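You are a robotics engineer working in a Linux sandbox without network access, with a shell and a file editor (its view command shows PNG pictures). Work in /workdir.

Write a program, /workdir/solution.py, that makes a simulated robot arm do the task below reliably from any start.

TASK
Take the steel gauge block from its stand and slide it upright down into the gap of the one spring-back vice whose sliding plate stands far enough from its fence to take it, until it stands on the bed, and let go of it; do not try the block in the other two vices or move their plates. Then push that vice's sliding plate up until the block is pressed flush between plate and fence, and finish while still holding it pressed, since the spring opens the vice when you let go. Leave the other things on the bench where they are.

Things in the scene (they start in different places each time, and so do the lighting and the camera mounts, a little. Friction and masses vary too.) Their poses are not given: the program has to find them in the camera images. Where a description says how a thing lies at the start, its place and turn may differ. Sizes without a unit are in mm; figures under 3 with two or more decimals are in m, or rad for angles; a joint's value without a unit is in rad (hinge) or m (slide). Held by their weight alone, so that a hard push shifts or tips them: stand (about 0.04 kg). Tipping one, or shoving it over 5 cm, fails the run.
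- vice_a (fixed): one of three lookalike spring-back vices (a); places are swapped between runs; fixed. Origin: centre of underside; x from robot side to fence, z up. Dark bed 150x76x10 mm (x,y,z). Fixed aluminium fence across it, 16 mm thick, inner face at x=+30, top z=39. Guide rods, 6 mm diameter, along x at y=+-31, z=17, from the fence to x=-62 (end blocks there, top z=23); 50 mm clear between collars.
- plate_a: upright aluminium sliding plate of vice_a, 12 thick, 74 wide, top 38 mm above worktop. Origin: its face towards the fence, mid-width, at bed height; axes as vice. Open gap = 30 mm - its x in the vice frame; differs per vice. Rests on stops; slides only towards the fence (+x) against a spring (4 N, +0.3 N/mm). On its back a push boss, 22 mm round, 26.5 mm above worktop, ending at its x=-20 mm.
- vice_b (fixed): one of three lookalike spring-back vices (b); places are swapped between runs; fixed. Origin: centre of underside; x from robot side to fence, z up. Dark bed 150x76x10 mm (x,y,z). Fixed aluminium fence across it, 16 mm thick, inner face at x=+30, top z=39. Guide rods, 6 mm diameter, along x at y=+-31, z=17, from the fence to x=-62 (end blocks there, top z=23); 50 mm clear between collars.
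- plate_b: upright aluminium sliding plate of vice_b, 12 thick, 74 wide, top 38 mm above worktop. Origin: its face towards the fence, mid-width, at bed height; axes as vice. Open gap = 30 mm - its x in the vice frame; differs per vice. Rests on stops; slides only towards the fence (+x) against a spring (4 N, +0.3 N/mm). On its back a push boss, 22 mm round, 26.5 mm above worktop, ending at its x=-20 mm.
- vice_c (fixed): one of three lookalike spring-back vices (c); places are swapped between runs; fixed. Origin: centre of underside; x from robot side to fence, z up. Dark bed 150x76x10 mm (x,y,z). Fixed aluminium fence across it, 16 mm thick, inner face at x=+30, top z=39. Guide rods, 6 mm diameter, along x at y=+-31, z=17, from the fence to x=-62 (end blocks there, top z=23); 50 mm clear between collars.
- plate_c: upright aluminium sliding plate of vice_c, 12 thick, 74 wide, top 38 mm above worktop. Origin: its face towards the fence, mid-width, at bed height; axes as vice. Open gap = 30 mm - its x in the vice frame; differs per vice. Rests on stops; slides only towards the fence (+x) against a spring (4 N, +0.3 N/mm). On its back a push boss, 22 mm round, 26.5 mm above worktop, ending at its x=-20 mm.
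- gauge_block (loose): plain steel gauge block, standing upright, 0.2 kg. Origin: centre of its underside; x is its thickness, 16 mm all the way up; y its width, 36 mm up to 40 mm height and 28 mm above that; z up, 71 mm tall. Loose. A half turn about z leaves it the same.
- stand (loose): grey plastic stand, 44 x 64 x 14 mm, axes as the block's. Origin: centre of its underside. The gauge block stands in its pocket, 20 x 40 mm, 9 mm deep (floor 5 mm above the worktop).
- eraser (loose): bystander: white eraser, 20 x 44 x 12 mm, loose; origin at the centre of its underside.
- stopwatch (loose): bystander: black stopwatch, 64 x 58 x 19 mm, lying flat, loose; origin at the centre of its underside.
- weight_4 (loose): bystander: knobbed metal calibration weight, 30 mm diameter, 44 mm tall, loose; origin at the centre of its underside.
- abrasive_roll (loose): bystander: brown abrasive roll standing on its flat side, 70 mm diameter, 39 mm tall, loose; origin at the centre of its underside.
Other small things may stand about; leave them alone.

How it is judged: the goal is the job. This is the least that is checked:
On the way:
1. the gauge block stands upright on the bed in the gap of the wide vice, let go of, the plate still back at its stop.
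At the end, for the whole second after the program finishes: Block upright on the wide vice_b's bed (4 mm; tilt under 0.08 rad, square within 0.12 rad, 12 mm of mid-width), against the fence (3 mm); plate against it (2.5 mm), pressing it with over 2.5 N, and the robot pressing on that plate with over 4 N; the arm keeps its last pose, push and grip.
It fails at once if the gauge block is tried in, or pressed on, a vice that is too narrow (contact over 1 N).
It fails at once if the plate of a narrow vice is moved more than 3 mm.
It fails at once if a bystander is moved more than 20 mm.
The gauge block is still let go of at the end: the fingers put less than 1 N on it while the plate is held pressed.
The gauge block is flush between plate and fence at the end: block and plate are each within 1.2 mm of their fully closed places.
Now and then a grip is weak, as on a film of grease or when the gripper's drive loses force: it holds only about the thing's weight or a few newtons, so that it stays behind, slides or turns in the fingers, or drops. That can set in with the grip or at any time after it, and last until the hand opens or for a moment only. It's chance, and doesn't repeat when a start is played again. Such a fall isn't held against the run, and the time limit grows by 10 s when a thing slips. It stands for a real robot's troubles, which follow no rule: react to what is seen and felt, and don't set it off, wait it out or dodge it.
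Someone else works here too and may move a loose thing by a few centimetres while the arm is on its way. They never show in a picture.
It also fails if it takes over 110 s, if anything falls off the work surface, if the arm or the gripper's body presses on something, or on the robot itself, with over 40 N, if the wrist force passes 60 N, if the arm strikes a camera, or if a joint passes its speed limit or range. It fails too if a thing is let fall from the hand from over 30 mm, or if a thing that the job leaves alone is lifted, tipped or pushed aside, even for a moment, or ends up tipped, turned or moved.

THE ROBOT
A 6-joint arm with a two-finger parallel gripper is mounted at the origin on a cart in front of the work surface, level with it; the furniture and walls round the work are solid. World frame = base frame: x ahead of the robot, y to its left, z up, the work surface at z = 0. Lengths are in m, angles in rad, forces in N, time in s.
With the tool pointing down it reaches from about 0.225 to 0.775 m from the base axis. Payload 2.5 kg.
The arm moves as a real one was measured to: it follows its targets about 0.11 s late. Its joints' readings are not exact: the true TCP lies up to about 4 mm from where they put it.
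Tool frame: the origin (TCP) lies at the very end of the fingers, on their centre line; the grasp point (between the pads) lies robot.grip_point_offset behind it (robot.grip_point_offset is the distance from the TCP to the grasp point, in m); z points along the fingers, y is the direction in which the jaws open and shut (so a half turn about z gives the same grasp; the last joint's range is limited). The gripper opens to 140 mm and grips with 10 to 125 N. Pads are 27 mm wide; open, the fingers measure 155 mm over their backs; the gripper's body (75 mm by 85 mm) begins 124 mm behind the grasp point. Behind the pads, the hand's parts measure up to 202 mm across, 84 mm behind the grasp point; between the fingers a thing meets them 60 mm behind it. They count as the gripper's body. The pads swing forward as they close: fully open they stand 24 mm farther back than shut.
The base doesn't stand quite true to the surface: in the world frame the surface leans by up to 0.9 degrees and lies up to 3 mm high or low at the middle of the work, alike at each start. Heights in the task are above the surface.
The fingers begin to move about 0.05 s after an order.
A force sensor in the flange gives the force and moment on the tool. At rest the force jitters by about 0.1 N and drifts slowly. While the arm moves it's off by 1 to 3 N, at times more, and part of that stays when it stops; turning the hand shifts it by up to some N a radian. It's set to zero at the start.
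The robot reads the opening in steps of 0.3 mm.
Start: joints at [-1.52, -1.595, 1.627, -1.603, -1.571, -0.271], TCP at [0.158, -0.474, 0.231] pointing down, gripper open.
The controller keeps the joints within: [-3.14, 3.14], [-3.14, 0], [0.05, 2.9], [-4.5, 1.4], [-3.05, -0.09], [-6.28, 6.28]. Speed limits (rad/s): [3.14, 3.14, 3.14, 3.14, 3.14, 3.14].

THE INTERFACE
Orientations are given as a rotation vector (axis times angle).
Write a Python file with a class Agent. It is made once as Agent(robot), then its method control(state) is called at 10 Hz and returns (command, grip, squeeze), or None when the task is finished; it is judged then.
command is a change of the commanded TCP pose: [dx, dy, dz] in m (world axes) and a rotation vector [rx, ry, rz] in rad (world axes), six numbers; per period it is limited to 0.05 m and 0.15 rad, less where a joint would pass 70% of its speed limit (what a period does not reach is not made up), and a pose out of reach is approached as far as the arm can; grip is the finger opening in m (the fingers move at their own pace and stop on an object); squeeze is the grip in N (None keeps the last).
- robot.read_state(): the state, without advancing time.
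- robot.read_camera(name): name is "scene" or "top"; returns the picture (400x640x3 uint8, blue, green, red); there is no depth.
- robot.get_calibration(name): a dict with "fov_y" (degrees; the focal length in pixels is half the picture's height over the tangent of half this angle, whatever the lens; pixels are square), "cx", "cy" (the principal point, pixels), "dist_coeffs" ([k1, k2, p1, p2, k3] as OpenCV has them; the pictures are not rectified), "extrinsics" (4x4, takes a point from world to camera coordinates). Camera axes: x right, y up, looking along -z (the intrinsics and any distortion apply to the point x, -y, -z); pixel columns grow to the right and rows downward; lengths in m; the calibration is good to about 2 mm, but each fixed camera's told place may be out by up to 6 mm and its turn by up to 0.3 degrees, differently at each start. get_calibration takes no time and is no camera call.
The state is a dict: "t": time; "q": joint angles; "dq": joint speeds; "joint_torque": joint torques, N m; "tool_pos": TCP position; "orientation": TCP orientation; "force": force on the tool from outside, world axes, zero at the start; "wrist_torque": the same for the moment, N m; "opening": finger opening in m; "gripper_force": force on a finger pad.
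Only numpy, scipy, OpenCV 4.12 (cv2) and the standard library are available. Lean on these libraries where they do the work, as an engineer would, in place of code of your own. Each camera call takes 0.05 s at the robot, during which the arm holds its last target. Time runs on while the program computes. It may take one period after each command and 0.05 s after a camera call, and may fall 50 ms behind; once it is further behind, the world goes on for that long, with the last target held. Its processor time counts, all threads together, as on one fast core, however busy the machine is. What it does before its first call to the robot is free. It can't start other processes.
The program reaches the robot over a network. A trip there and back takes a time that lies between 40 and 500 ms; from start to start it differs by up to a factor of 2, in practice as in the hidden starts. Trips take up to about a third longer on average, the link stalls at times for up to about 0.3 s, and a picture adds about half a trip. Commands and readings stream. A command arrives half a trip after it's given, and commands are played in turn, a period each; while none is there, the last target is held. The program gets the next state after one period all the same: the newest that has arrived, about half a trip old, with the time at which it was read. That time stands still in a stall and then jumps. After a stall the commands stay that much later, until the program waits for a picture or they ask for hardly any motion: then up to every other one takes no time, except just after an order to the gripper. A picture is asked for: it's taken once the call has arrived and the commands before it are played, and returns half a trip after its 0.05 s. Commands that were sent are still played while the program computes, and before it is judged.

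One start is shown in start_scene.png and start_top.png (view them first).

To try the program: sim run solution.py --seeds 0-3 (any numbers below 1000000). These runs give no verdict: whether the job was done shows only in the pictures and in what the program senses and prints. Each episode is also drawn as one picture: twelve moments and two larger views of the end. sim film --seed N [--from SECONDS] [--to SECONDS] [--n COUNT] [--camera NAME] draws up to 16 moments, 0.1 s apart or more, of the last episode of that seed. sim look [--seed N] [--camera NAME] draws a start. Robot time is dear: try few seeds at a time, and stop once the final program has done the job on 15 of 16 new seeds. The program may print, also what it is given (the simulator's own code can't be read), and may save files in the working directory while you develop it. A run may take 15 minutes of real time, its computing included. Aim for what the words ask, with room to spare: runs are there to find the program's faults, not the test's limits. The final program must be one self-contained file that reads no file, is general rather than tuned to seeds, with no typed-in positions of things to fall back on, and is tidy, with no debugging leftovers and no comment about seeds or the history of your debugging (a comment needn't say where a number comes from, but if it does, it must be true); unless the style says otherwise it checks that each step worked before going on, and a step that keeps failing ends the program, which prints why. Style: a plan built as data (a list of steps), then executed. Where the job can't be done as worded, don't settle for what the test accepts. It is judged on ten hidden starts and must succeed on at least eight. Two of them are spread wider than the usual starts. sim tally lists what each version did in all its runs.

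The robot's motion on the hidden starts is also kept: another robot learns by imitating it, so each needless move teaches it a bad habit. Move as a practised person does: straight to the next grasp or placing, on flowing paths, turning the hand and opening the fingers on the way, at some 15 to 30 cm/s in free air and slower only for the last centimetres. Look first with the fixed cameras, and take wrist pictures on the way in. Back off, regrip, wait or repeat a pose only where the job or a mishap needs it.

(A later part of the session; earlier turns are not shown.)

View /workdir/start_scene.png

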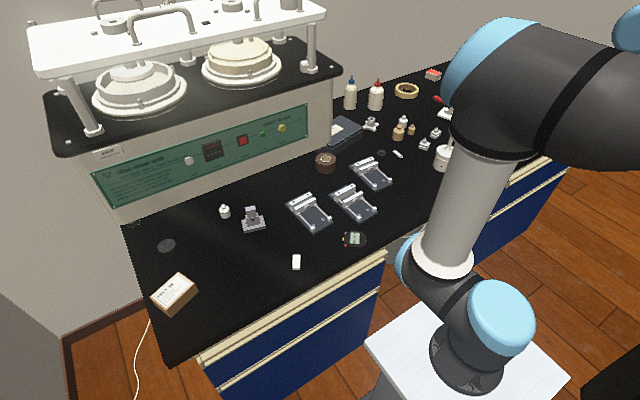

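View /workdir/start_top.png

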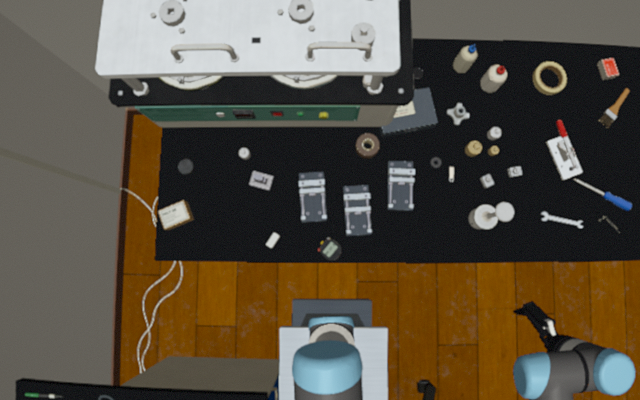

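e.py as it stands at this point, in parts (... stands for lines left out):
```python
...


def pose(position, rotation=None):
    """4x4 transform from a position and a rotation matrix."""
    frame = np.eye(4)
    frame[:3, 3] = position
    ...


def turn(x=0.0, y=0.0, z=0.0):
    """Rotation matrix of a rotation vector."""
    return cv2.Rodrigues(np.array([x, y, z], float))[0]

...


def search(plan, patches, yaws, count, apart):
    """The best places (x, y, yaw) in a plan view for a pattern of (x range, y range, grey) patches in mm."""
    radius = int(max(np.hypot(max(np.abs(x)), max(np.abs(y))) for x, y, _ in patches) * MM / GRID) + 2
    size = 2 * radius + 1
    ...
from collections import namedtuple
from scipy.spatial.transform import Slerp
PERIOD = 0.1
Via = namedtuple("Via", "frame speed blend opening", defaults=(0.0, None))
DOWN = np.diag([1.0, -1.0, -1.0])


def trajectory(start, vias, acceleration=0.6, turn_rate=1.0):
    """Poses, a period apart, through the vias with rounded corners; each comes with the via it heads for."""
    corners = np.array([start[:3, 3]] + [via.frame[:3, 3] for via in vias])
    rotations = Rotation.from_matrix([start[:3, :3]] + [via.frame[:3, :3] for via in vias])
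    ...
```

```bash
cd /workdir; mkdir -p src; cat > src/a_vision.py <<'E'
"""Put the gauge block into the wide vice and hold that vice's plate pressed against it.

Things are found by fitting drawings of them to the pictures. All sightings, those of the arm's
own wrist included, go into one estimate of the cameras', the surface's and the joints' errors.
Contacts are made by feel. The job itself is the list PLAN at the end of the file.
"""
import itertools
from collections import Counter, deque, namedtuple

import cv2
import numpy as np
from scipy.optimize import least_squares
from scipy.spatial.transform import Rotation, Slerp

cv2.setNumThreads(1)

MM = 1e-3
PERIOD = 0.1
SIDES = (-1, 1)
DOWN = np.diag([1.0, -1.0, -1.0])
HALF_TURN = np.diag([-1.0, -1.0, 1.0, 1.0])


class Mishap(Exception):
    """A step did not work."""


class BlockLost(Mishap):
    """The block is not where it should be."""


# ---------------------------------------------------------------- geometry and models

def pose(position, rotation=None):
    """4x4 transform from a position and a rotation matrix."""
    frame = np.eye(4)
    frame[:3, 3] = position
    if rotation is not None:
        frame[:3, :3] = rotation
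    return frame


def offset(x=0.0, y=0.0, z=0.0, rotation=None):
    """As pose, with the position in mm."""
    return pose(np.array([x, y, z]) * MM, rotation)


def turn(x=0.0, y=0.0, z=0.0):
    """Rotation matrix of a rotation vector."""
    return cv2.Rodrigues(np.array([x, y, z], float))[0]


def apply(frame, points):
    return np.asarray(points) @ frame[:3, :3].T + frame[:3, 3]


def relative(base, frame):
    return np.linalg.solve(base, frame)


def angle_between(a, b):
    return np.arccos(np.clip((np.sum(a[:3, :3] * b[:3, :3]) - 1) / 2, -1, 1))


def at_height(frame, z):
    return pose([*frame[:2, 3], z], frame[:3, :3])


class Solid:
    """A convex prism between two rings of corners in mm. Higher layers are painted over lower ones."""

    def __init__(self, material, layer, near, far):
        n = len(near)
        self.layer = layer
        self.points = np.vstack([near, far]) * MM
        self.loops = [np.arange(n), np.arange(n, 2 * n)]
        self.loops += [np.array([i, (i + 1) % n, (i + 1) % n + n, i + n]) for i in range(n)]
        centres = np.array([self.points[loop].mean(0) for loop in self.loops])
        normals = np.array([np.cross(*np.diff(self.points[loop[:3]], axis=0)) for loop in self.loops])
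        normals *= np.sign((normals * (centres - self.points.mean(0))).sum(1))[:, None]
        self.normals = normals / np.linalg.norm(normals, axis=1, keepdims=True)
        self.distances = (self.normals * centres).sum(1)
        self.surfaces = [(material, *np.round(normal, 1)) if material else None for normal in self.normals]


def box(material, layer, x, y, z):
    corners = [(x[0], y[0]), (x[1], y[0]), (x[1], y[1]), (x[0], y[1])]
    return Solid(material, layer, *[[(a, b, end) for a, b in corners] for end in z])


def ring(x, y, z, radius, count=8):
    angles = np.arange(count) * 2 * np.pi / count
    return np.c_[x + radius * np.cos(angles), y + radius * np.sin(angles), z + np.zeros(count)]


def stud(material, layer, x, y, z, radius):
    return Solid(material, layer, *[ring(x, y, end, radius) for end in z])


def rod(material, layer, x, y, z, radius):
    return Solid(material, layer, *[ring(y, z, end, radius)[:, [2, 0, 1]] for end in x])


THICKNESS, NECK_WIDTH, BLOCK_HEIGHT, POCKET_FLOOR = 16, 28, 71, 5
BED_TOP, FENCE_TOP, FENCE_FACE, BOSS_LENGTH = 10, 39, 30, 20
PAD_HALF_WIDTH = 13.5

BLOCK = [box("steel", 0, (-8, 8), (-18, 18), (0, 40)), box("steel", 1, (-8, 8), (-14, 14), (40, 71))]
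STAND = [box("plastic", 0, (-22, 22), (-32, 32), (0, 14))]
BLOCK_ON_STAND = STAND + [box("steel", 1, (-8, 8), (-18, 18), (12, 45)),
                          box("steel", 2, (-8, 8), (-14, 14), (45, 76))]
VICE = ([box("bed", 0, (-75, 75), (-38, 38), (0, 10)), box("alloy", 3, (30, 46), (-38, 38), (10, 39))]
        + [stud("bolt", 1, x, s * y, (10, 11), 5.8) for s in SIDES for x, y in ((63, 27), (-50, 18))]
        + [stud("bolt", 4, 38, s * 27, (38.9, 39), 2.6) for s in SIDES]
        + [rod("rod", 4, (-58, 30), s * 31, 17, 3.1) for s in SIDES]
        + [box("alloy", 5, (-70, -58), (s * 31 - 6.5, s * 31 + 6.5), (10, 23)) for s in SIDES])
PLATE = ([box("alloy", 0, (-12, 0), (-37, 37), (11, 38)), rod("boss", 1, (-20, -12), 0, 26.5, 11.4)]
         + [rod("rod", 1, (-20, -12), s * 31, 17, 5.8) for s in SIDES])
PLATE_OUTLINE = [box(None, 0, (-12, 0), (-37, 37), (10, 38))]
FINGER = [box("finger", 0, (-12, 12), (-4, 4), (1, 70))]
# The blue cap of the wrist, on the tool's axis 0.4 m behind the TCP; its lower edge is saddle-shaped.
CAP = [Solid("cap", 0, ring(0, 0, -18.6 + 5.7 * np.cos(np.arange(20) * np.pi / 5), 39, 20), ring(0, 0, -6, 38.6, 20)),
       Solid("cap", 1, ring(0, 0, -6, 38.6, 20), ring(0, 0, 0, 35.7, 20))]
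CAP_IN_HAND = offset(z=-400.5, rotation=DOWN)
USUAL_GREYS = {"steel": 220, "plastic": 170, "bed": 90, "alloy": 240, "bolt": 130, "rod": 220, "boss": 220,
               "finger": 25, "cap": 200}


def vice_bodies(frame, gap, plate=PLATE):
    """A body is a frame with the solids that it carries."""
    return [(frame, VICE), (frame @ offset(FENCE_FACE - gap), plate)]


def between_fingers(camera, bodies, hand, opening):
    """The bodies and the two fingers, in the order in which they are painted."""
    eye = apply(np.linalg.inv(hand), camera.position)[1] / MM
    behind, before = [], []
    for side in SIDES:
        finger = (hand @ offset(y=side * (opening / 2 + 4), rotation=DOWN), FINGER)
        (before if side * eye > opening / 2 else behind).append(finger)
    return behind + bodies + before


# ---------------------------------------------------------------- fitting models to pictures

class Camera:
    def __init__(self, calibration, blur):
        self.told = np.diag([1.0, -1, -1, 1]) @ np.array(calibration["extrinsics"])
        self.told_focal = 200 / np.tan(np.radians(calibration["fov_y"]) / 2)
        self.centre = np.array([calibration["cx"], calibration["cy"]])
        self.distortion = np.array(calibration["dist_coeffs"], float)
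        self.blur = blur
        self.greys = dict(USUAL_GREYS)
        self.correct(np.zeros(7))

    def correct(self, change):
        """Depart from the calibration by a shift, a rotation vector and a share of the focal length."""
        self.from_world = pose(change[:3], turn(*change[3:6])) @ self.told
        self.focal = self.told_focal * (1 + change[6])
        self.position = -self.from_world[:3, :3].T @ self.from_world[:3, 3]

    def project(self, points):
        p = apply(self.from_world, points)
        x, y = p[..., 0] / p[..., 2], p[..., 1] / p[..., 2]
        k1, k2, p1, p2, k3 = self.distortion
        r = x * x + y * y
        radial = 1 + r * (k1 + r * (k2 + r * k3))
        u = x * radial + 2 * p1 * x * y + p2 * (r + 2 * x * x)
        v = y * radial + p1 * (r + 2 * y * y) + 2 * p2 * x * y
        return np.stack([u, v], -1) * self.focal + self.centre


def grey(picture):
    return picture.mean(2, dtype=np.float32)


def blueness(picture):
    return 3 * cv2.subtract(picture[..., 0], picture[..., 2]).astype(np.float32)


class View:
    """A window of a one-channel image, against which drawings of bodies are compared.

    Each surface gets the shade that fits best. Behind the bodies lies the backdrop, or else a plain shade.
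    """
    FINE = 4

    def __init__(self, camera, image, bodies, margin=5, backdrop=None):
        self.camera = camera
        corners = camera.project(np.vstack([apply(frame, s.points) for frame, solids in bodies
                                            for s in solids if solids is not FINGER]))
        size = np.array(image.shape[::-1])
        self.low = np.clip(np.floor(corners.min(0)).astype(int) - margin, 0, size - 8)
        high = np.clip(np.ceil(corners.max(0)).astype(int) + margin + 1, self.low + 8, size)
        self.window = np.s_[self.low[1]:high[1], self.low[0]:high[0]]
        self.image = image[self.window]
        self.backdrop = None if backdrop is None else backdrop[self.window]
        self.labels = {None: 0}
        self.shades = np.zeros(256, np.float32)
        self.weights = np.ones(self.image.size, np.float32)

    def label_image(self, bodies):
        """Paint the bodies' surfaces, back to front, at FINE times the resolution."""
        canvas = np.zeros(np.multiply(self.image.shape, self.FINE), np.uint8)
        for frame, solids in bodies:
            eye = (self.camera.position - frame[:3, 3]) @ frame[:3, :3]
            solids = sorted(solids, key=lambda solid: solid.layer * eye[2])
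            pixels = self.camera.project(apply(frame, np.vstack([s.points for s in solids])))
            pixels = np.round(((pixels - self.low + 0.5) * self.FINE - 0.5) * 16).astype(np.int32)
            for solid in solids:
                for face in np.flatnonzero(solid.normals @ eye > solid.distances):
                    label = self.labels.setdefault(solid.surfaces[face], len(self.labels))
                    cv2.fillConvexPoly(canvas, pixels[solid.loops[face]], label, cv2.LINE_8, 4)
                pixels = pixels[len(solid.points):]
        return canvas

    def soften(self, image):
        return cv2.GaussianBlur(image, (5, 5), self.camera.blur)

    def shade(self, canvas, shades):
        return self.soften(cv2.resize(cv2.LUT(canvas, shades), self.image.shape[::-1], interpolation=cv2.INTER_AREA))

    def cover(self, canvas):
        return self.shade(canvas, np.float32(np.arange(256) > 0))

    def region(self, bodies, border):
        """Mask of the pixels on and close round the bodies, the fingers aside."""
        cover = self.cover(self.label_image([body for body in bodies if body[1] is not FINGER]))
        return cv2.dilate(np.float32(cover > 0.5), np.ones((2 * border + 1, 2 * border + 1)))

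    def draw(self, bodies):
        canvas = self.label_image(bodies)
        drawing = self.shade(canvas, self.shades)
        return drawing if self.backdrop is None else drawing + (1 - self.cover(canvas)) * self.backdrop

    def sketch(self, bodies):
        """Draw the bodies in the greys expected of them, lit from above."""
        self.label_image(bodies)
        up = next(frame[2, :3] for frame, solids in bodies if solids is not FINGER)
        for surface, label in self.labels.items():
            if surface:
                self.shades[label] = self.camera.greys[surface[0]] * (0.45 + 0.55 * max(up @ surface[1:], 0))
        return self.draw(bodies)

    def residual(self, bodies):
        """Fit the surfaces' shades, weight outlying pixels down, and return image minus drawing."""
        canvas = self.label_image(bodies)
        (h, w), n = self.image.shape, len(self.labels)
        cells = canvas.reshape(h, self.FINE, w, self.FINE) + n * np.arange(h * w).reshape(h, 1, w, 1)
        shares = np.bincount(cells.ravel(), minlength=h * w * n).astype(np.float32) / self.FINE ** 2
        shares = self.soften(shares.reshape(h, w, n)).reshape(-1, n)
        seen = self.image.ravel()
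        if self.backdrop is not None:
            seen = seen - shares[:, 0] * self.backdrop.ravel()
        weighted, ridge = shares.T * self.weights, 0.1
        shades = np.linalg.solve(weighted @ shares + ridge * np.eye(n), weighted @ seen + ridge * self.image.mean())
        self.shades[:] = self.image.mean()
        self.shades[:n] = np.clip(shades, 0, 300)
        residual = seen - shares @ self.shades[:n]
        self.weights = 1 / (1 + (residual / 30) ** 2)
        return residual

    def match(self, bodies):
        """Share of the image's contrast, on and close round the bodies, that their drawing explains."""
        near = self.region(bodies, 2).ravel() > 0
        if not near.any():
            return 0.0
        contrast = self.image.ravel()[near].var()
        if self.backdrop is not None:
            contrast = min(contrast, np.mean((self.image - self.backdrop).ravel()[near] ** 2))
        return float(1 - np.mean(self.residual(bodies)[near] ** 2 + 1) / (contrast + 1))

    def gain(self, bodies):
        """How much better a sketch of the bodies explains the image than the backdrop alone."""
        return float(np.sum(np.abs(self.image - self.backdrop) - np.abs(self.image - self.sketch(bodies))))


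def fit(views, model, start, steps, rounds=10):
    """Gauss-Newton fit of model(values) -> bodies to the views; steps are about half a pixel's worth."""
    values, steps = np.array(start, float), np.array(steps)
    for _ in range(rounds):
        normal, gradient = np.eye(len(values)) * 100.0, np.zeros(len(values))
        nudged = [(model(values + step), model(values - step)) for step in np.diag(steps)]
        for view in views:
            residual = view.residual(model(values))
            jacobian = np.array([(view.draw(up) - view.draw(down)).ravel() for up, down in nudged]) / 2
            normal += (jacobian * view.weights) @ jacobian.T
            gradient += (jacobian * view.weights) @ residual
        change = np.clip(np.linalg.solve(normal, gradient), -4, 4)
        values += change * steps
        if np.abs(change).max() < 0.06:
            break
    return values


def level_shift(camera, point, pixels):
    """The shift in x and y that moves a point's image by so many pixels."""
    slope = (camera.project(point + np.eye(3)[:2] * MM) - camera.project(point)).T / MM
    return np.linalg.solve(slope, pixels)


def locate(camera, image, model, start, steps, reach):
    """Find a model, whose first values are x and y, within reach pixels. Returns the values and the match."""
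    values = np.array(start, float)
    for margin in (reach, 2):
        bodies = model(values)
        tight, wide = View(camera, image, bodies, 2), View(camera, image, bodies, 2 + margin)
        scores = cv2.matchTemplate(wide.image, tight.sketch(bodies), cv2.TM_CCOEFF_NORMED,
                                   mask=tight.region(bodies, 2))
        best = cv2.minMaxLoc(np.nan_to_num(scores, posinf=0))[3]
        values[:2] += level_shift(camera, bodies[0][0][:3, 3], best + wide.low - tight.low)
    view = View(camera, image, model(values))
    values = fit([view], model, values, steps)
    return values, view.match(model(values))


# ---------------------------------------------------------------- maps of the bench

GRID = 3 * MM
MAP_LOW, MAP_HIGH = np.array([0.2, -0.56]), np.array([0.82, 0.6])


def plan_view(camera, image, height):
    """The image as a map of the arm's reach at the given height; rows run along x, columns along y."""
    x, y = np.meshgrid(*[np.arange(a, b, GRID) for a, b in zip(MAP_LOW, MAP_HIGH)], indexing="ij")
    pixels = camera.project(np.stack([x, y, np.full_like(x, height)], -1))
    return cv2.remap(image, pixels.astype(np.float32), None, cv2.INTER_LINEAR)


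def peaks(scores, count, apart):
    """The map cells with the highest scores, at least so far apart."""
    scores = scores.copy()
    for _ in range(count):
        column, row = cv2.minMaxLoc(scores)[3]
        yield row, column
        cv2.circle(scores, (column, row), int(apart / GRID), -1, -1)


def search(plan, patches, yaws, count, apart):
    """The best places (x, y, yaw) in a plan view for a pattern of (x range, y range, grey) patches in mm."""
    radius = int(max(np.hypot(max(np.abs(x)), max(np.abs(y))) for x, y, _ in patches) * MM / GRID) + 2
    size = 2 * radius + 1
    padded = np.pad(plan, radius, mode="edge")
    scores = []
    for yaw in yaws:
        pattern = np.zeros((4 * size, 4 * size), np.float32)
        for (x0, x1), (y0, y1), shade in patches:
            corners = np.array([(x0, y0), (x1, y0), (x1, y1), (x0, y1)]) @ turn(z=yaw)[:2, :2].T
            cv2.fillConvexPoly(pattern, np.int32(corners[:, ::-1] * 4 * MM / GRID + 2 * size), shade)
        pattern = cv2.resize(pattern, (size, size), interpolation=cv2.INTER_AREA)
        scores.append(cv2.matchTemplate(padded, pattern, cv2.TM_CCOEFF_NORMED))
    scores = np.array(scores)
    return [[*(MAP_LOW + GRID * np.array([row, column])), yaws[scores[:, row, column].argmax()]]
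            for row, column in peaks(scores.max(0), count, apart)]


VICE_PATTERN = [((-75, 75), (-38, 38), 70), ((-72, 30), (28, 34), 140), ((-72, 30), (-34, -28), 140),
                ((30, 46), (-38, 38), 170), ((-8, 20), (-37, 37), 120)]
STAND_PATTERN = [((-22, 22), (-32, 32), 120)]


E
cat > src/b_est.py <<'E'
# ---------------------------------------------------------------- one estimate from all sightings

class Reading:
    """The arm's reported pose, and how errors in its joint readings would move the hand."""
    LINKS = [(0.1625, 0, 1), (0, -0.425, 0), (0, -0.3922, 0), (0.1333, 0, 1), (0.0997, 0, -1), (0.0996, 0, 0)]

    def __init__(self, state):
        self.frame = pose(state["tool_pos"], turn(*state["orientation"]))
        self.last_joint = state["q"][5]
        link, columns = HALF_TURN, []
        for angle, (rise, length, quarter_turns) in zip(state["q"], self.LINKS):
            columns.append(np.r_[np.cross(link[:3, 2], self.frame[:3, 3] - link[:3, 3]), link[:3, 2]])
            link = link @ pose([0, 0, rise], turn(z=angle)) @ pose([length, 0, 0], turn(quarter_turns * np.pi / 2))
        self.jacobian = np.transpose(columns)


class Thing:
    """A thing's place (x, y, height over the surface) and its rotation relative to the surface."""
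    MARK = np.array([0, 0, 25 * MM])

    def __init__(self, place, rotation, height_known=True):
        self.first, self.place, self.rotation = np.array(place), np.array(place), rotation
        self.spread = np.array([50, 50, 0.1 if height_known else 10]) * MM


class Estimate:
    """Least-squares estimate of the cameras' errors, the surface, the joints' errors and the things' places."""
    MIDDLE = np.array([0.52, 0.0])
    CAMERA_SPREAD = [3 * MM] * 3 + [0.0027] * 3 + [0.003]
    SURFACE_SPREAD = [2 * MM, 0.007, 0.007]
    JOINT_SPREAD = [0.002] * 6

    def __init__(self, cameras):
        self.cameras = cameras
        self.surface, self.joint_errors = np.zeros(3), np.zeros(6)
        self.things, self.sightings = [], []

    def on_surface(self, place, rotation):
        height, *slope = self.surface
        z = place[2] + height + np.dot(slope, place[:2] - self.MIDDLE)
        return pose([place[0], place[1], z], turn(slope[1], -slope[0]) @ rotation)

    def resting(self, values):
        """Frame of something that rests on the surface at (x, y, yaw)."""
        return self.on_surface([values[0], values[1], 0], turn(z=values[2]))

    def frame(self, thing):
        return self.on_surface(thing.place, thing.rotation)

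    def hand(self, reading):
        """Where the hand truly is at a reading."""
        error = reading.jacobian @ self.joint_errors
        return pose(reading.frame[:3, 3] + error[:3], turn(*error[3:]) @ reading.frame[:3, :3])

    def sight(self, name, point, seen, noise):
        """Note that a camera sees point() in line with the point seen, to within so many pixels."""
        self.sightings.append((name, point, self.cameras[name].project(seen), noise))

    def add(self, thing, frames, noise=0.12):
        """Add a thing from the frames at which the cameras see it."""
        self.things.append(thing)
        for name, frame in frames.items():
            self.sight(name, lambda: apply(self.frame(thing), thing.MARK), apply(frame, thing.MARK), noise)
        return thing

    def solve(self):
        """Update the estimate; returns the sum of its squared errors, each in units of its spread."""
        spread = np.concatenate([self.CAMERA_SPREAD * 2, self.SURFACE_SPREAD, self.JOINT_SPREAD]
                                + [thing.spread for thing in self.things])

        def errors(values):
            cameras, self.surface, self.joint_errors, shifts = np.split(values * spread, [14, 17, 23])
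            for thing, shift in zip(self.things, shifts.reshape(-1, 3)):
                thing.place = thing.first + shift
            misses = [values]
            for (name, camera), change in zip(self.cameras.items(), cameras.reshape(2, 7)):
                camera.correct(change)
                _, points, pixels, noises = zip(*[s for s in self.sightings if s[0] == name])
                misses.append(((camera.project([point() for point in points]) - pixels).T / noises).ravel())
            return np.concatenate(misses)

        best = least_squares(errors, np.zeros(len(spread)), method="lm", ftol=1e-2, x_scale=1.0).x
        return float(np.sum(errors(best) ** 2))


class Grip:
    """Where the block sits in the hand. The jaws centre it and square it; along the pads it can slip."""
    FIRM, SLIPPED = np.array([0.6, 0.2, 0.5]) * MM, np.array([2.0, 0.2, 20.0]) * MM

    def __init__(self, estimate, reading, block):
        self.as_taken = lambda: relative(estimate.hand(reading), block())
        up = self.as_taken()[:3, 2]
        self.pitch = np.arctan2(up[0], -up[2])
        self.first, self.place, self.spread = np.zeros(3), np.zeros(3), self.FIRM

    @property
    def frame(self):
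        """The block's frame in the hand's."""
        neck = apply(self.as_taken(), NECK[:3, 3]) * [1, 0, 1] + self.place
        return pose(neck, DOWN @ turn(y=self.pitch)) @ np.linalg.inv(NECK)


NECK = offset(z=60)


def nudged(block, x, y, z, pitch):
    """The block's frame, shifted in mm along its own axes and swung about its neck."""
    return block @ offset(x, y, z) @ NECK @ offset(rotation=turn(y=pitch)) @ np.linalg.inv(NECK)


class Bench:
    """What the pictures tell of the vices, the stand, the block and the hand."""
    STEPS = [MM, MM, 0.03, 1.0]

    def __init__(self, robot):
        self.cameras = {"top": Camera(robot.get_calibration("top"), blur=0.7),
                        "scene": Camera(robot.get_calibration("scene"), blur=0.4)}
        self.estimate = Estimate(self.cameras)
        self.vices, self.backdrops = [], {}
        self.wide = self.gap = self.stand = self.loose = self.grip = None

    @property
    def vice(self):
        return self.estimate.frame(self.wide)

    @property
    def slot(self):
        """The block's frame when it stands on the bed in the middle of the wide gap."""
        return self.vice @ offset(FENCE_FACE - self.gap / 2, 0, BED_TOP)

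    @property
    def block(self):
        """The block's frame where it was last seen at rest."""
        return self.block_at(self.stand, self.loose)

    def block_at(self, stand, loose):
        return self.estimate.frame(loose) if loose else self.estimate.frame(stand) @ offset(z=POCKET_FLOOR)

    def vice_model(self, values):
        return vice_bodies(self.estimate.resting(values), values[3])

    def stand_model(self, values):
        return [(self.estimate.resting(values), BLOCK_ON_STAND)]

    def best_in_both(self, images, model, starts, count):
        """Fit the model from each start; returns each camera's values for the best of those that match."""
        found = []
        for start in starts:
            steps = self.STEPS[:len(start)]
            top, top_match = locate(self.cameras["top"], images["top"], model, start, steps, 1)
            if top_match > 0.8:
                scene, match = locate(self.cameras["scene"], images["scene"], model, top, steps, 10)
                found.append((top_match + match, {"top": top, "scene": scene} if match > 0.8 else {"top": top}))
        return [fits for _, fits in sorted(found, key=lambda item: -item[0])[:count]]

    def add_resting(self, fits):
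        x, y, yaw = np.mean(list(fits.values()), 0)[:3]
        frames = {name: self.estimate.resting(values) for name, values in fits.items()}
        return self.estimate.add(Thing([x, y, 0], turn(z=yaw)), frames)

    def survey(self, pictures):
        """Find the vices and the block on its stand, and choose the vice."""
        images = {name: grey(picture) for name, picture in pictures.items()}
        plan = plan_view(self.cameras["top"], images["top"], 16 * MM)
        starts = search(plan, VICE_PATTERN, np.radians(np.arange(-88, 89, 8)), 4, 0.07)
        vices = self.best_in_both(images, self.vice_model, [[*start, THICKNESS] for start in starts], 3)
        starts = search(plan, STAND_PATTERN, np.radians(np.arange(-90, 90, 15)), 6, 0.03)
        stands = self.best_in_both(images, self.stand_model, starts, 1)
        gaps = [np.mean([values[3] for values in fits.values()]) for fits in vices]
        if sum(gap > THICKNESS + 1 for gap in gaps) != 1:
            raise Mishap(f"no single vice is seen to take the block (gaps {np.round(gaps, 1)} mm)")
        if not stands or "scene" not in stands[0]:
            raise Mishap("the block is not seen on its stand")
        self.vices = [(self.add_resting(fits), gap) for fits, gap in zip(vices, gaps)]
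        self.wide, self.gap = self.vices[np.argmax(gaps)]
        self.stand = self.add_resting(stands[0])
        self.estimate.solve()
        self.learn_looks(images)

    def learn_looks(self, images):
        """Keep the greys of block and stand, and each image with the two painted out."""
        bodies = [(self.estimate.frame(self.stand), BLOCK_ON_STAND)]
        for name, camera in self.cameras.items():
            view = View(camera, images[name], bodies)
            view.residual(bodies)
            for material in ("steel", "plastic"):
                camera.greys[material] = view.shades[view.labels[material, 0, 0, 1]]
            self.backdrops[name] = images[name].copy()
            self.backdrops[name][view.window][view.region(bodies, 2) > 0] = view.shades[0]

    def see_block_on_stand(self, picture):
        """Look for the block on its stand round where that was; tells whether it is there."""
        x, y, _ = self.stand.place
        yaw = np.arctan2(self.stand.rotation[1, 0], self.stand.rotation[0, 0])
        image = grey(picture)
        for reach, twist in ((3, 0), (45, 0), (45, -0.4), (45, 0.4)):
            values, match = locate(self.cameras["scene"], image, self.stand_model, [x, y, yaw + twist],
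                                   self.STEPS[:3], reach)
            if match > 0.85:
                self.stand, self.loose = self.add_resting({"scene": values}), None
                return True
        return False

    def see_wrist(self, pictures, reading):
        """Sight the wrist's cap in the pictures that show it, and update the estimate."""
        cap = self.estimate.hand(reading) @ CAP_IN_HAND @ offset(rotation=turn(z=reading.last_joint))
        model = lambda shift: [(pose([*shift, 0]) @ cap, CAP)]
        for name, picture in pictures.items():
            shift, match = locate(self.cameras[name], blueness(picture), model, [0, 0], [MM, MM], 8)
            if match > 0.85:
                self.estimate.sight(name, lambda: apply(self.estimate.hand(reading), CAP_IN_HAND[:3, 3]),
                                    cap[:3, 3] + [*shift, 0], {"top": 0.4, "scene": 0.8}[name])
        self.estimate.solve()

    def take_block(self, reading):
        stand, loose = self.stand, self.loose
        self.grip = Grip(self.estimate, reading, lambda: self.block_at(stand, loose))
        self.estimate.things.append(self.grip)

    def fit_block(self, picture, expected, hand, opening, guesses, free, before=()):
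        """Fit the block between the fingers, from the best guess at its nudge, varying the free values of that."""
        camera, guesses = self.cameras["scene"], np.array(guesses, float)

        def bodies(nudge):
            return between_fingers(camera, [(nudged(expected, *nudge), BLOCK), *before], hand, opening)

        view = View(camera, grey(picture), [(nudged(expected, *guess), BLOCK) for guess in guesses],
                    backdrop=self.backdrops["scene"])
        guess, axes = max(guesses, key=lambda nudge: view.gain(bodies(nudge))), np.eye(4)[free]
        nudge = guess + fit([view], lambda values: bodies(guess + values @ axes), np.zeros(len(free)),
                            axes @ [1, 1, 1, 0.04]) @ axes
        return nudge, view.match(bodies(nudge))

    def see_held_block(self, picture, reading):
        """Sight the block in the hand, and tell from that whether and how it has slipped."""
        estimate, grip = self.estimate, self.grip
        hand = estimate.hand(reading)
        expected = hand @ grip.frame
        eye = apply(np.linalg.inv(expected), self.cameras["scene"].position)
        across = int(abs(eye[0]) > abs(eye[1]))
        guesses = [(0, 0, z, pitch) for z in range(-24, 4, 3) for pitch in np.linspace(-0.45, 0.45, 7)]
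        nudge, match = self.fit_block(picture, expected, hand, NECK_WIDTH, guesses, [across, 2, 3])
        if match < 0.7:
            return
        swung = abs(nudge[3]) > 0.07
        if swung or abs(nudge[2]) > 4:
            grip.spread = Grip.SLIPPED
            grip.pitch += nudge[3] * swung
        estimate.sight("scene", lambda: apply(estimate.hand(reading) @ grip.frame, Thing.MARK),
                       apply(nudged(expected, *nudge), Thing.MARK), 0.25)
        estimate.solve()

    def block_stands_in_gap(self, picture, reading, opening):
        """Whether the block is seen upright on the wide vice's bed; None if the arm hides the place."""
        camera, slot = self.cameras["scene"], self.slot
        guesses = [(x, y, 0, 0) for x in (-3, 0, 3) for y in (-6, -3, 0, 3, 6)]
        guesses += [(side * 11, y, 0, side * 0.25) for side in SIDES for y in (-4, 0, 4)]
        plate = vice_bodies(self.vice, self.gap, PLATE_OUTLINE)[1:]
        nudge, match = self.fit_block(picture, slot, self.estimate.hand(reading), opening, guesses, [0, 1, 3], plate)
        if match > 0.7:
            return abs(nudge[3]) < 0.15 and abs(nudge[0]) < 8 and abs(nudge[1]) < 11
        return None if reading.hides(camera, slot[:3, 3]) else False

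E
python3 - <<'E'
p='/workdir/src/b_est.py';s=open(p).read()
s=s.replace('''        link, columns = HALF_TURN, []
''','''        link, columns, self.links = HALF_TURN, [], []
''').replace('''        self.jacobian = np.transpose(columns)
''','''            self.links.append(link)
        self.jacobian = np.transpose(columns)

    def hides(self, camera, point):
        """Whether the upper arm or the elbow comes close to the camera's line of sight to a point."""
        upper_arm = np.linspace(*[apply(link, [0, 0, 0.138]) for link in self.links[:2]], 12)
        ray = (point - camera.position) / np.linalg.norm(point - camera.position)
        return np.linalg.norm(np.cross(upper_arm - camera.position, ray), axis=1).min() < 0.095
''')
open(p,'w').write(s)
E
cat > src/d_arm.py <<'E'

# ---------------------------------------------------------------- moving

Via = namedtuple("Via", "frame speed blend opening", defaults=(0.0, None))


def trajectory(start, vias, acceleration=0.6, turn_rate=1.0):
    """Poses, a period apart, through the vias with rounded corners; each comes with the via it heads for."""
    corners = np.array([start[:3, 3]] + [via.frame[:3, 3] for via in vias])
    rotations = Rotation.from_matrix([start[:3, :3]] + [via.frame[:3, :3] for via in vias])
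    angles = (rotations[:-1].inv() * rotations[1:]).magnitude()
    lengths = np.maximum(np.linalg.norm(np.diff(corners, axis=0), axis=1), 0.05 * angles + 1e-6)
    marks = np.r_[0, np.cumsum(lengths)]
    along = np.linspace(0, marks[-1], 400)
    points = np.stack([np.interp(along, marks, axis) for axis in corners.T], 1)
    headings = np.diff(corners, axis=0) / lengths[:, None]
    for i, via in enumerate(vias[:-1]):
        blend = max(min(via.blend, lengths[i], lengths[i + 1]), 1e-6)
        bulge = np.clip(blend - np.abs(along - marks[i + 1]), 0, None) ** 2 / (4 * blend)
        points += np.outer(bulge, headings[i + 1] - headings[i])

    def legs(distances):
        return np.clip(np.searchsorted(marks, distances) - 1, 0, len(vias) - 1)

    limits = np.minimum([via.speed for via in vias], turn_rate * lengths / (angles + 1e-9))
    bend = np.linalg.norm(np.gradient(np.gradient(points, along, axis=0), along, axis=0), axis=1)
    square = np.minimum(limits[legs(along)] ** 2, 2 * acceleration / (bend + 1e-9))
    square[[0, -1]] = 0
    speed = np.sqrt(np.min(square + 2 * acceleration * np.abs(along - along[:, None]), axis=1))
    times = np.r_[0, np.cumsum(2 * np.diff(along) / (speed[1:] + speed[:-1]))]
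    reached = np.interp(np.linspace(0, times[-1], int(np.ceil(times[-1] / PERIOD)) + 1)[1:], times, along)
    positions = np.stack([np.interp(reached, along, axis) for axis in points.T], 1)
    turns = Slerp(marks, rotations)(np.minimum(reached, marks[-1])).as_matrix()
    return [(pose(position, rotation), vias[leg]) for position, rotation, leg in zip(positions, turns, legs(reached))]


class Arm:
    """Streams commands: each generator method yields one a period.

    Readings trail the commands by about half a second and contact is stiff, so near a contact
    the target is let run only a short lead ahead of the last position known to be free.
    """
    STIFFNESS = 12.0 / MM

    def __init__(self, state):
        self.history = deque([state], maxlen=60)
        self.target = Reading(state).frame
        self.opening, self.squeeze = state["opening"], None
        self.step = np.zeros(3)

    def note(self, state):
        if state["t"] > self.state["t"]:
            self.history.append(state)

    @property
    def state(self):
        return self.history[-1]

    def recent(self, key, count):
        return np.array([state[key] for state in self.history][-count:])

    def command(self, target):
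        spin = Rotation.from_matrix(target[:3, :3] @ self.target[:3, :3].T).as_rotvec()
        self.step, self.target = target[:3, 3] - self.target[:3, 3], target
        return np.r_[self.step, spin], self.opening, self.squeeze

    def shift(self, vector):
        return self.command(pose(vector) @ self.target)

    def hold(self, periods):
        for _ in range(periods):
            yield self.command(self.target)

    def wait(self, condition, periods=25):
        """Hold still until the condition is met; tells whether it was."""
        for _ in range(periods):
            if condition():
                return True
            yield self.command(self.target)
        return False

    def move(self, vias, stop=lambda: False):
        """Follow the vias; brakes and returns False once the stop condition is met."""
        for frame, via in trajectory(self.target, vias):
            if stop():
                while np.linalg.norm(self.step) > 6 * MM:
                    yield self.shift(self.step / 2)
                return False
            if via.opening is not None:
                self.opening = via.opening
            yield self.command(frame)
        return True

    def creep(self, direction, speed, limit, done, periods):
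        """Advance the target along the direction, never past limit(), until done(); tells whether it was."""
        for _ in range(periods):
            if done():
                return True
            room = limit() - self.target[:3, 3] @ direction
            yield self.shift(direction * np.clip(room, 0, speed * PERIOD))
        return False


E
cat > src/e_job.py <<'E'
# ---------------------------------------------------------------- the job

FAST, NEAR, SLOW = 0.28, 0.12, 0.04     # m/s
GRIP_HEIGHT = 46                        # mm from the block's underside to the fingertips
READY_OPENING, RELEASE_OPENING = 60, 50  # mm
CARRY_HEIGHT = 0.125                    # of the fingertips: the block clears the vices even if it slides
LIGHT_SQUEEZE, FIRM_SQUEEZE = 14.0, 60.0  # N; under the light one the block slips before a knock gets hard
TOUCH_FORCE, PRESS_FORCE = 3.0, 10.0    # N; the latter on top of the spring's force
LEAD = 1.2 * MM


class Job:
    """The steps. Each is a generator of commands that raises a Mishap if it did not work."""

    def __init__(self, robot):
        self.robot = robot
        self.bench = Bench(robot)
        self.arm = Arm(robot.read_state())
        self.lookout = self.arm.target
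        self.held_width = None
        self.side_steps = itertools.cycle([0.0, 3.5, -3.5])
        self.side_step = next(self.side_steps)

    def look(self, *names):
        pictures = {name: self.robot.read_camera(name) for name in names}
        self.arm.note(self.robot.read_state())
        return pictures, Reading(self.arm.state)

    def commanded(self, frame):
        """The pose to ask for so that the hand truly comes to the frame."""
        reading = Reading(self.arm.state)
        return reading.frame @ relative(self.bench.estimate.hand(reading), frame)

    def grasp_pose(self, back=0.0):
        return self.commanded(self.bench.block @ offset(z=GRIP_HEIGHT + back, rotation=DOWN))

    def place_pose(self, height):
        """The hand's pose for holding the block so many mm over the wide vice's bed."""
        block = self.bench.slot @ offset(self.side_step, 0, height)
        return self.commanded(block @ np.linalg.inv(self.bench.grip.frame))

    def dropped(self):
        return self.arm.state["opening"] < (self.held_width - 7) * MM

    def check_held(self):
        if self.dropped():
            raise BlockLost("the block has slipped from the fingers")

    def travel(self, goal, opening):
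        """Vias to a goal that keep over the things on the bench."""
        here = self.arm.target
        vias = [Via(goal, FAST, 0.03, opening)]
        if here[2, 3] < goal[2, 3] - 0.01:
            vias.insert(0, Via(at_height(here, goal[2, 3]), FAST, 0.015, opening))
        return vias

    def close_on(self, width, squeeze):
        arm = self.arm
        arm.opening, arm.squeeze, self.held_width = 0.0, squeeze, width
        yield from arm.wait(lambda: arm.state["opening"] < (width + 3) * MM and np.ptp(arm.recent("opening", 2)) < MM)
        if abs(arm.state["opening"] / MM - width) > 4:
            raise BlockLost(f"the fingers closed to {arm.state['opening'] / MM:.0f} mm in place of {width} mm")

    def open_to(self, width):
        self.arm.opening = width * MM
        yield from self.arm.hold(3)

    def survey(self):
        self.bench.survey(self.look("top", "scene")[0])
        yield from ()

    def approach(self):
        """Bring the open hand over the block, and look again in case it has been moved meanwhile."""
        yield from self.arm.move(self.travel(self.grasp_pose(back=45), READY_OPENING * MM))
        yield from self.arm.hold(2)
        pictures, reading = self.look("scene")
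        if not self.bench.loose and not self.bench.see_block_on_stand(pictures["scene"]):
            raise BlockLost("the block is no longer seen on its stand")
        self.bench.see_wrist(pictures, reading)

    def grasp(self):
        """Come down round the block's neck and grip it across its width."""
        arm, goal = self.arm, self.grasp_pose()
        rest = arm.state["force"]
        vias = [Via(self.grasp_pose(back=32), NEAR, 0.008), Via(goal, 0.08)]
        if not (yield from arm.move(vias, stop=lambda: np.linalg.norm(arm.state["force"] - rest) > 12)):
            raise BlockLost("the fingers met something on the way down")
        yield from arm.hold(1)
        yield from self.close_on(NECK_WIDTH, LIGHT_SQUEEZE)
        self.bench.take_block(Reading(arm.state))

    def carry(self):
        """Lift the block clear and bring it over the wide gap."""
        here, goal = self.arm.target, self.place_pose(56)
        lift = at_height(here, max(CARRY_HEIGHT, here[2, 3]))
        yield from self.arm.move([Via(lift, FAST, 0.03), Via(goal, FAST)], stop=self.dropped)
        self.check_held()

    def aim(self):
        """Measure the hand and the block in it against the vice."""
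        yield from self.arm.hold(2)
        pictures, reading = self.look("top", "scene")
        self.check_held()
        self.bench.see_wrist(pictures, reading)
        self.bench.see_held_block(pictures["scene"], reading)

    def insert(self):
        """Slide the block down the gap until the bed is felt."""
        arm, seat = self.arm, self.place_pose(0)
        down, mouth = -self.bench.slot[:3, 2], FENCE_TOP - BED_TOP
        rest, began = arm.state["force"], arm.state["t"]

        def height(state):
            return (seat[:3, 3] - state["tool_pos"]) @ down / MM

        def load():
            free = [s["force"] for s in arm.history if s["t"] > began and height(s) > height(arm.state) + 2]
            return (np.median([rest] + free[-8:], 0) - arm.state["force"]) @ down

        def stopped():
            return self.dropped() or load() > TOUCH_FORCE * (1 if height(arm.state) < 8 else 2)

        start = self.place_pose(2)
        vias = [Via(self.place_pose(mouth + 10), NEAR, 0.005), Via(start, SLOW)]
        if (yield from arm.move(vias, stop=stopped)):
            yield from arm.creep(down, 0.003, lambda: max(start[:3, 3] @ down, arm.state["tool_pos"] @ down) + LEAD,
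                                 lambda: stopped() or height(arm.state) < -9, periods=80)
        self.check_held()
        reached, felt = height(arm.state), stopped()
        yield arm.shift(down * ((arm.state["tool_pos"] - arm.target[:3, 3]) @ down))
        if reached > mouth - 8:
            raise Mishap("the block caught on the rim of the gap")
        if not felt:
            raise Mishap("the bed was not felt")

    def back_out(self):
        """Lift the block out again, to try a little to one side."""
        self.side_step = next(self.side_steps)
        goal = self.place_pose(56)
        yield from self.arm.move([Via(at_height(self.arm.target, goal[2, 3]), NEAR)], stop=self.dropped)
        self.check_held()
        self.bench.doubt_grip()

    def release(self):
        yield from self.open_to(RELEASE_OPENING)
        pictures, reading = self.look("scene")
        if not (yield from self.arm.wait(lambda: self.arm.state["opening"] > (RELEASE_OPENING - 5) * MM)):
            raise Mishap("the fingers did not open")
        if self.bench.block_stands_in_gap(pictures["scene"], reading, RELEASE_OPENING) is False:
            raise BlockLost("the block does not stand upright in the gap")

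    def push_pose(self, back, height=20):
        """The hand's pose with the edge of its pads so many mm behind the boss of the open plate."""
        x = FENCE_FACE - self.bench.gap - BOSS_LENGTH - PAD_HALF_WIDTH - back
        return self.commanded(self.bench.vice @ offset(x, 0, height, DOWN))

    def go_behind_plate(self):
        """Draw the fingers back past the block, shut them, and dip behind the boss."""
        arm = self.arm
        rest = arm.state["force"]
        height = max(relative(self.bench.vice, arm.target)[2, 3] / MM, 56)
        vias = [Via(self.push_pose(-14, height), NEAR, 0.01), Via(self.push_pose(7, height - 2), NEAR, 0.012, 0.0),
                Via(self.push_pose(7), NEAR)]
        if not (yield from arm.move(vias, stop=lambda: np.linalg.norm(arm.state["force"] - rest) > 12)):
            raise Mishap("the fingers met something on the way behind the plate")

    def press(self):
        """Push the plate shut, and settle on a force well above the spring's."""
        arm, ahead = self.arm, self.bench.vice[:3, 0]
        stroke = (self.bench.gap - THICKNESS) * MM
        spring = 4 + 0.3 * stroke / MM
        boss = self.push_pose(0)[:3, 3] @ ahead
        rest, free = arm.state["force"], boss - 4 * MM

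        def position():
            return arm.state["tool_pos"] @ ahead

        def push():
            return (rest - arm.state["force"]) @ ahead

        def limit():
            nonlocal rest, free
            if position() < boss - 4 * MM:
                rest = np.median(arm.recent("force", 7), 0)
            elif push() < TOUCH_FORCE - 0.5:
                free = position()
            return max(free + stroke - MM, position()) + (PRESS_FORCE + 1) / arm.STIFFNESS

        shut = yield from arm.creep(ahead, 0.012, limit,
                                    lambda: push() > spring + 5 or position() > boss + stroke + 7 * MM, periods=90)
        for _ in range(5):
            yield from arm.hold(7)
            yield from arm.wait(lambda: np.ptp(arm.recent("force", 3) @ ahead) < 1.2)
            if not shut or abs(position() - boss - stroke) > 6 * MM:
                raise BlockLost("the plate did not stop where the block should stop it")
            lack = spring + PRESS_FORCE - push()
            if -8 < lack < 3:
                return
            yield arm.shift(ahead * lack / arm.STIFFNESS)
        raise Mishap("the push on the plate does not settle")

    def ease_off(self):
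        """Let the spring open the vice again."""
        yield from self.arm.move([Via(self.push_pose(7), SLOW)])

#RECOVERY

Step = namedtuple("Step", "name action retry", defaults=(None,))

SURVEY = Step("find the vices and the block", Job.survey, retry=[])
AIM = Step("measure the block against the gap", Job.aim)
FETCH = [
    Step("approach the block", Job.approach),
    Step("grip the block", Job.grasp),
    Step("carry it to the wide vice", Job.carry),
    AIM,
    Step("slide it down onto the bed", Job.insert, retry=[Step("lift it out again", Job.back_out), AIM]),
    Step("let go of it", Job.release, retry=[]),
]
CLAMP = [
    Step("go behind the plate", Job.go_behind_plate),
    Step("press the plate against the block", Job.press, retry=[Step("ease off the plate", Job.ease_off)]),
]
#STEPS
PLAN = [SURVEY] + FETCH + CLAMP
MOST_FAILURES = 3


def execute(job, plan):
    """Run the steps in turn. A step may return the steps that are to replace the rest of the plan."""
    queue, failures = list(plan), Counter()
    while queue:
        step = queue.pop(0)
        try:
            queue = list((yield from step.action(job)) or queue)
        except Mishap as mishap:
            failures[step.name] += 1
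            lost = isinstance(mishap, BlockLost)
            if failures[step.name] >= MOST_FAILURES or (step.retry is None and not lost):
                print(f"Giving up at '{step.name}': {mishap}.")
                return
            print(f"Mishap at '{step.name}': {mishap}.")
            queue = list(RECOVER) if lost else step.retry + [step] + queue
    print("Done: the block is held pressed between plate and fence.")


class Agent:
    def __init__(self, robot):
        self.job = Job(robot)
        self.commands = execute(self.job, PLAN)

    def control(self, state):
        self.job.arm.note(state)
        return next(self.commands, None)
E
sed -i 's/return abs(nudge\[3\]) < 0.15 and abs(nudge\[0\]) < 8 and abs(nudge\[1\]) < 11/return bool(np.all(np.abs(nudge) < [8, 11, 1, 0.15]))/' src/b_est.py
cat > dev.py <<'E'

# ---- development harness (not part of the solution)
import pickle
np.set_printoptions(precision=2,suppress=True,linewidth=200)
if 'RECOVER' not in globals(): RECOVER=[]
def _wrap(owner,name,show):
    f=getattr(owner,name) if owner else globals()[name]
    def g(*a,**k):
        r=f(*a,**k);show(a,r);return r
    setattr(owner,name,g) if owner else globals().__setitem__(name,g)
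_L=[]
_wrap(Estimate,'solve',lambda a,r:_L.append('chi %.1f/%d'%(r,len(a[0].sightings))))
_wrap(Bench,'fit_block',lambda a,r:_L.append('blk %s m%.2f'%r))
_wrap(Bench,'see_block_on_stand',lambda a,r:_L.append('stand %s moved %s'%(r,(a[0].stand.place-a[0].estimate.things[3].place)[:2]*1000)))
class _R:
    def __init__(s,r):s.r=r;s.pics=[]
    def get_calibration(s,n):return s.r.get_calibration(n)
    def read_state(s):return s.r.read_state()
    def read_camera(s,n):
        p=s.r.read_camera(n);s.pics.append((n,p,s.r.read_state()));return p
_A=Agent
class Agent(_A):
    def __init__(s,r):
        s.r=_R(r);super().__init__(s.r);s.log=[];s.last=None
        s.cal={n:r.get_calibration(n) for n in('top','scene')};s.id=int(s.cal['top']['extrinsics'][2,3]*-1e6)
    def tamper(s,c,name):return c
    def control(s,st):
        try:c=super().control(st)
        except Exception:
            import traceback;print(traceback.format_exc());c=None
        name=s.commands.gi_frame.f_locals['step'].action.__name__ if c is not None else 'end'
        B=s.job.bench
        if name!=s.last:
            if s.last in('insert','press'):
                _L.append('hand %s F %s'%(relative(B.vice,B.estimate.hand(Reading(st)))[:3,3]*1000,(st['force']-s.f0)@B.vice[:3,:3]))
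            _L.append('| %s@%.1f'%(name,st['t']));s.last=name;s.f0=s.job.arm.state['force']
        if c is not None:c=s.tamper(c,name)
        s.log.append((name,st,s.job.arm.target,c))
        if c is None:
            print(s.id,'vice',B.vice[:2,3],'gap %.1f'%B.gap,*_L)
            pickle.dump(dict(cal=s.cal,pics=s.r.pics,log=s.log,vice=B.vice,surf=B.estimate.surface,je=B.estimate.joint_errors,foc=[c.focal/c.told_focal-1 for c in B.cameras.values()]),open('/workdir/data/r_%d.pkl'%s.id,'wb'))
        return c
E
cat src/*.py dev.py > e.py; sim run e.py --seeds 4-9 | grep -v drawn
```

```text
seed 4: ran (20.69 s, 0.69 s of it while the program computed)
  peaks (forces smoothed over 0.04 s; joint_speed as a share of its limit): {'wrist_N': 6.71, 'joint_speed': 0.26}
  printed:
    Mishap at 'press the plate against the block': the plate did not stop where the block should stop it.
    Done: the block is held pressed between plate and fence.
    1278848 vice [ 0.61 -0.17] gap 23.8 chi 1.9/8 | approach@0.0 stand True moved [-0.02 -0.07] chi 4.4/10 | grasp@5.5 | carry@8.2 | aim@10.6 chi 15.2/12 blk [ 0.   -2.16  3.69 -0.03] m0.83 chi 21.3/13 | insert@10.8 hand [14.8   0.07 56.27] F [ 0.04 -0.88  5.16] | release@16.0 blk [-0.95 -0.41  0.   -0.02] m0.85 | go_behind_plate@16.3 | press@18.1 hand [-34.47   0.08  20.98] F [-2.02  0.74 -0.32] | end@18.8
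seed 5: ran (18.62 s, 0.63 s of it while the program computed)
  peaks (forces smoothed over 0.04 s; joint_speed as a share of its limit): {'wrist_N': 11.19, 'joint_speed': 0.28}
  printed:
    Mishap at 'press the plate against the block': the plate did not stop where the block should stop it.
    Done: the block is held pressed between plate and fence.
    1309982 vice [0.56 0.11] gap 24.0 chi 1.2/8 | approach@0.0 stand True moved [-0.11 -0.04] chi 1.3/10 | grasp@5.2 | carry@7.6 | aim@9.2 chi 4.2/11 blk [ 0.    1.38  2.27 -0.04] m0.84 chi 9.9/12 | insert@9.4 hand [14.81 -0.08 54.46] F [-0.85 -1.15  6.2 ] | release@14.3 blk [-1.42 -0.02  0.    0.02] m0.85 | go_behind_plate@14.6 | press@16.1 hand [-34.52  -0.05  20.01] F [-0.44 -0.06  0.7 ] | end@16.9
seed 6: ran (11.14 s, 0.4 s of it while the program computed)
  peaks (forces smoothed over 0.04 s; joint_speed as a share of its limit): {'wrist_N': 2.97, 'joint_speed': 0.32}
  printed:
    Mishap at 'carry it to the wide vice': the block has slipped from the fingers.
    Done: the block is held pressed between plate and fence.
    1314546 vice [ 0.63 -0.  ] gap 24.0 chi 3.1/8 | approach@0.0 stand True moved [-0.03  0.04] chi 3.4/10 | grasp@5.7 | carry@8.1 | end@9.3
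seed 7: ran (21.47 s, 0.63 s of it while the program computed)
  peaks (forces smoothed over 0.04 s; joint_speed as a share of its limit): {'wrist_N': 17.67, 'joint_speed': 0.27}
  printed:
    Done: the block is held pressed between plate and fence.
    1290782 vice [ 0.54 -0.05] gap 24.0 chi 4.7/8 | approach@0.0 stand True moved [0.12 0.25] chi 6.1/10 | grasp@5.8 | carry@8.4 | aim@10.7 chi 11.1/11 blk [ 0.   -0.46  1.17 -0.02] m0.78 chi 12.0/12 | insert@10.9 hand [13.79 -0.08 59.39] F [-2.2   1.15  7.93] | release@15.2 blk [ 0.67 -1.34  0.   -0.01] m0.84 | go_behind_plate@15.4 | press@17.3 hand [-24.5   -0.    19.95] F [-14.48   3.06  10.56] | end@19.6
seed 8: ran (19.72 s, 0.61 s of it while the program computed)
  peaks (forces smoothed over 0.04 s; joint_speed as a share of its limit): {'wrist_N': 10.74, 'joint_speed': 0.28}
  printed:
    Mishap at 'press the plate against the block': the plate did not stop where the block should stop it.
    Done: the block is held pressed between plate and fence.
    1300220 vice [ 0.52 -0.16] gap 24.2 chi 2.4/8 | approach@0.0 stand True moved [-0.08 -0.  ] chi 4.1/10 | grasp@5.5 | carry@8.2 | aim@10.5 chi 5.5/12 blk [ 0.   -3.26  0.72 -0.04] m0.81 chi 9.2/13 | insert@10.6 hand [18.34  0.02 56.03] F [-1.1  -0.02  8.3 ] | release@15.0 blk [ 0.39 -1.21  0.   -0.01] m0.83 | go_behind_plate@15.3 | press@17.2 hand [-34.8    0.07  20.3 ] F [-0.22 -0.81 -1.29] | end@17.9
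seed 9: ran (19.19 s, 0.62 s of it while the program computed)
  peaks (forces smoothed over 0.04 s; joint_speed as a share of its limit): {'wrist_N': 19.96, 'joint_speed': 0.29}
  printed:
    Mishap at 'press the plate against the block': the plate did not stop where the block should stop it.
    Done: the block is held pressed between plate and fence.
    1306786 vice [ 0.5  -0.13] gap 24.1 chi 6.3/8 | approach@0.0 stand True moved [0.01 0.11] chi 6.5/10 | grasp@5.6 | carry@8.0 | aim@10.5 chi 13.3/11 blk [-3.96  0.    6.31 -0.  ] m0.79 chi 15.1/12 | insert@10.7 hand [21.59 -0.21 55.47] F [-0.74  0.47 14.97] | release@14.5 blk [ 1.25 -2.51  0.   -0.01] m0.86 | go_behind_plate@14.8 | press@16.6 hand [-34.75   0.1   20.14] F [-1.06 -1.37  0.27] | end@17.4
6 run
```

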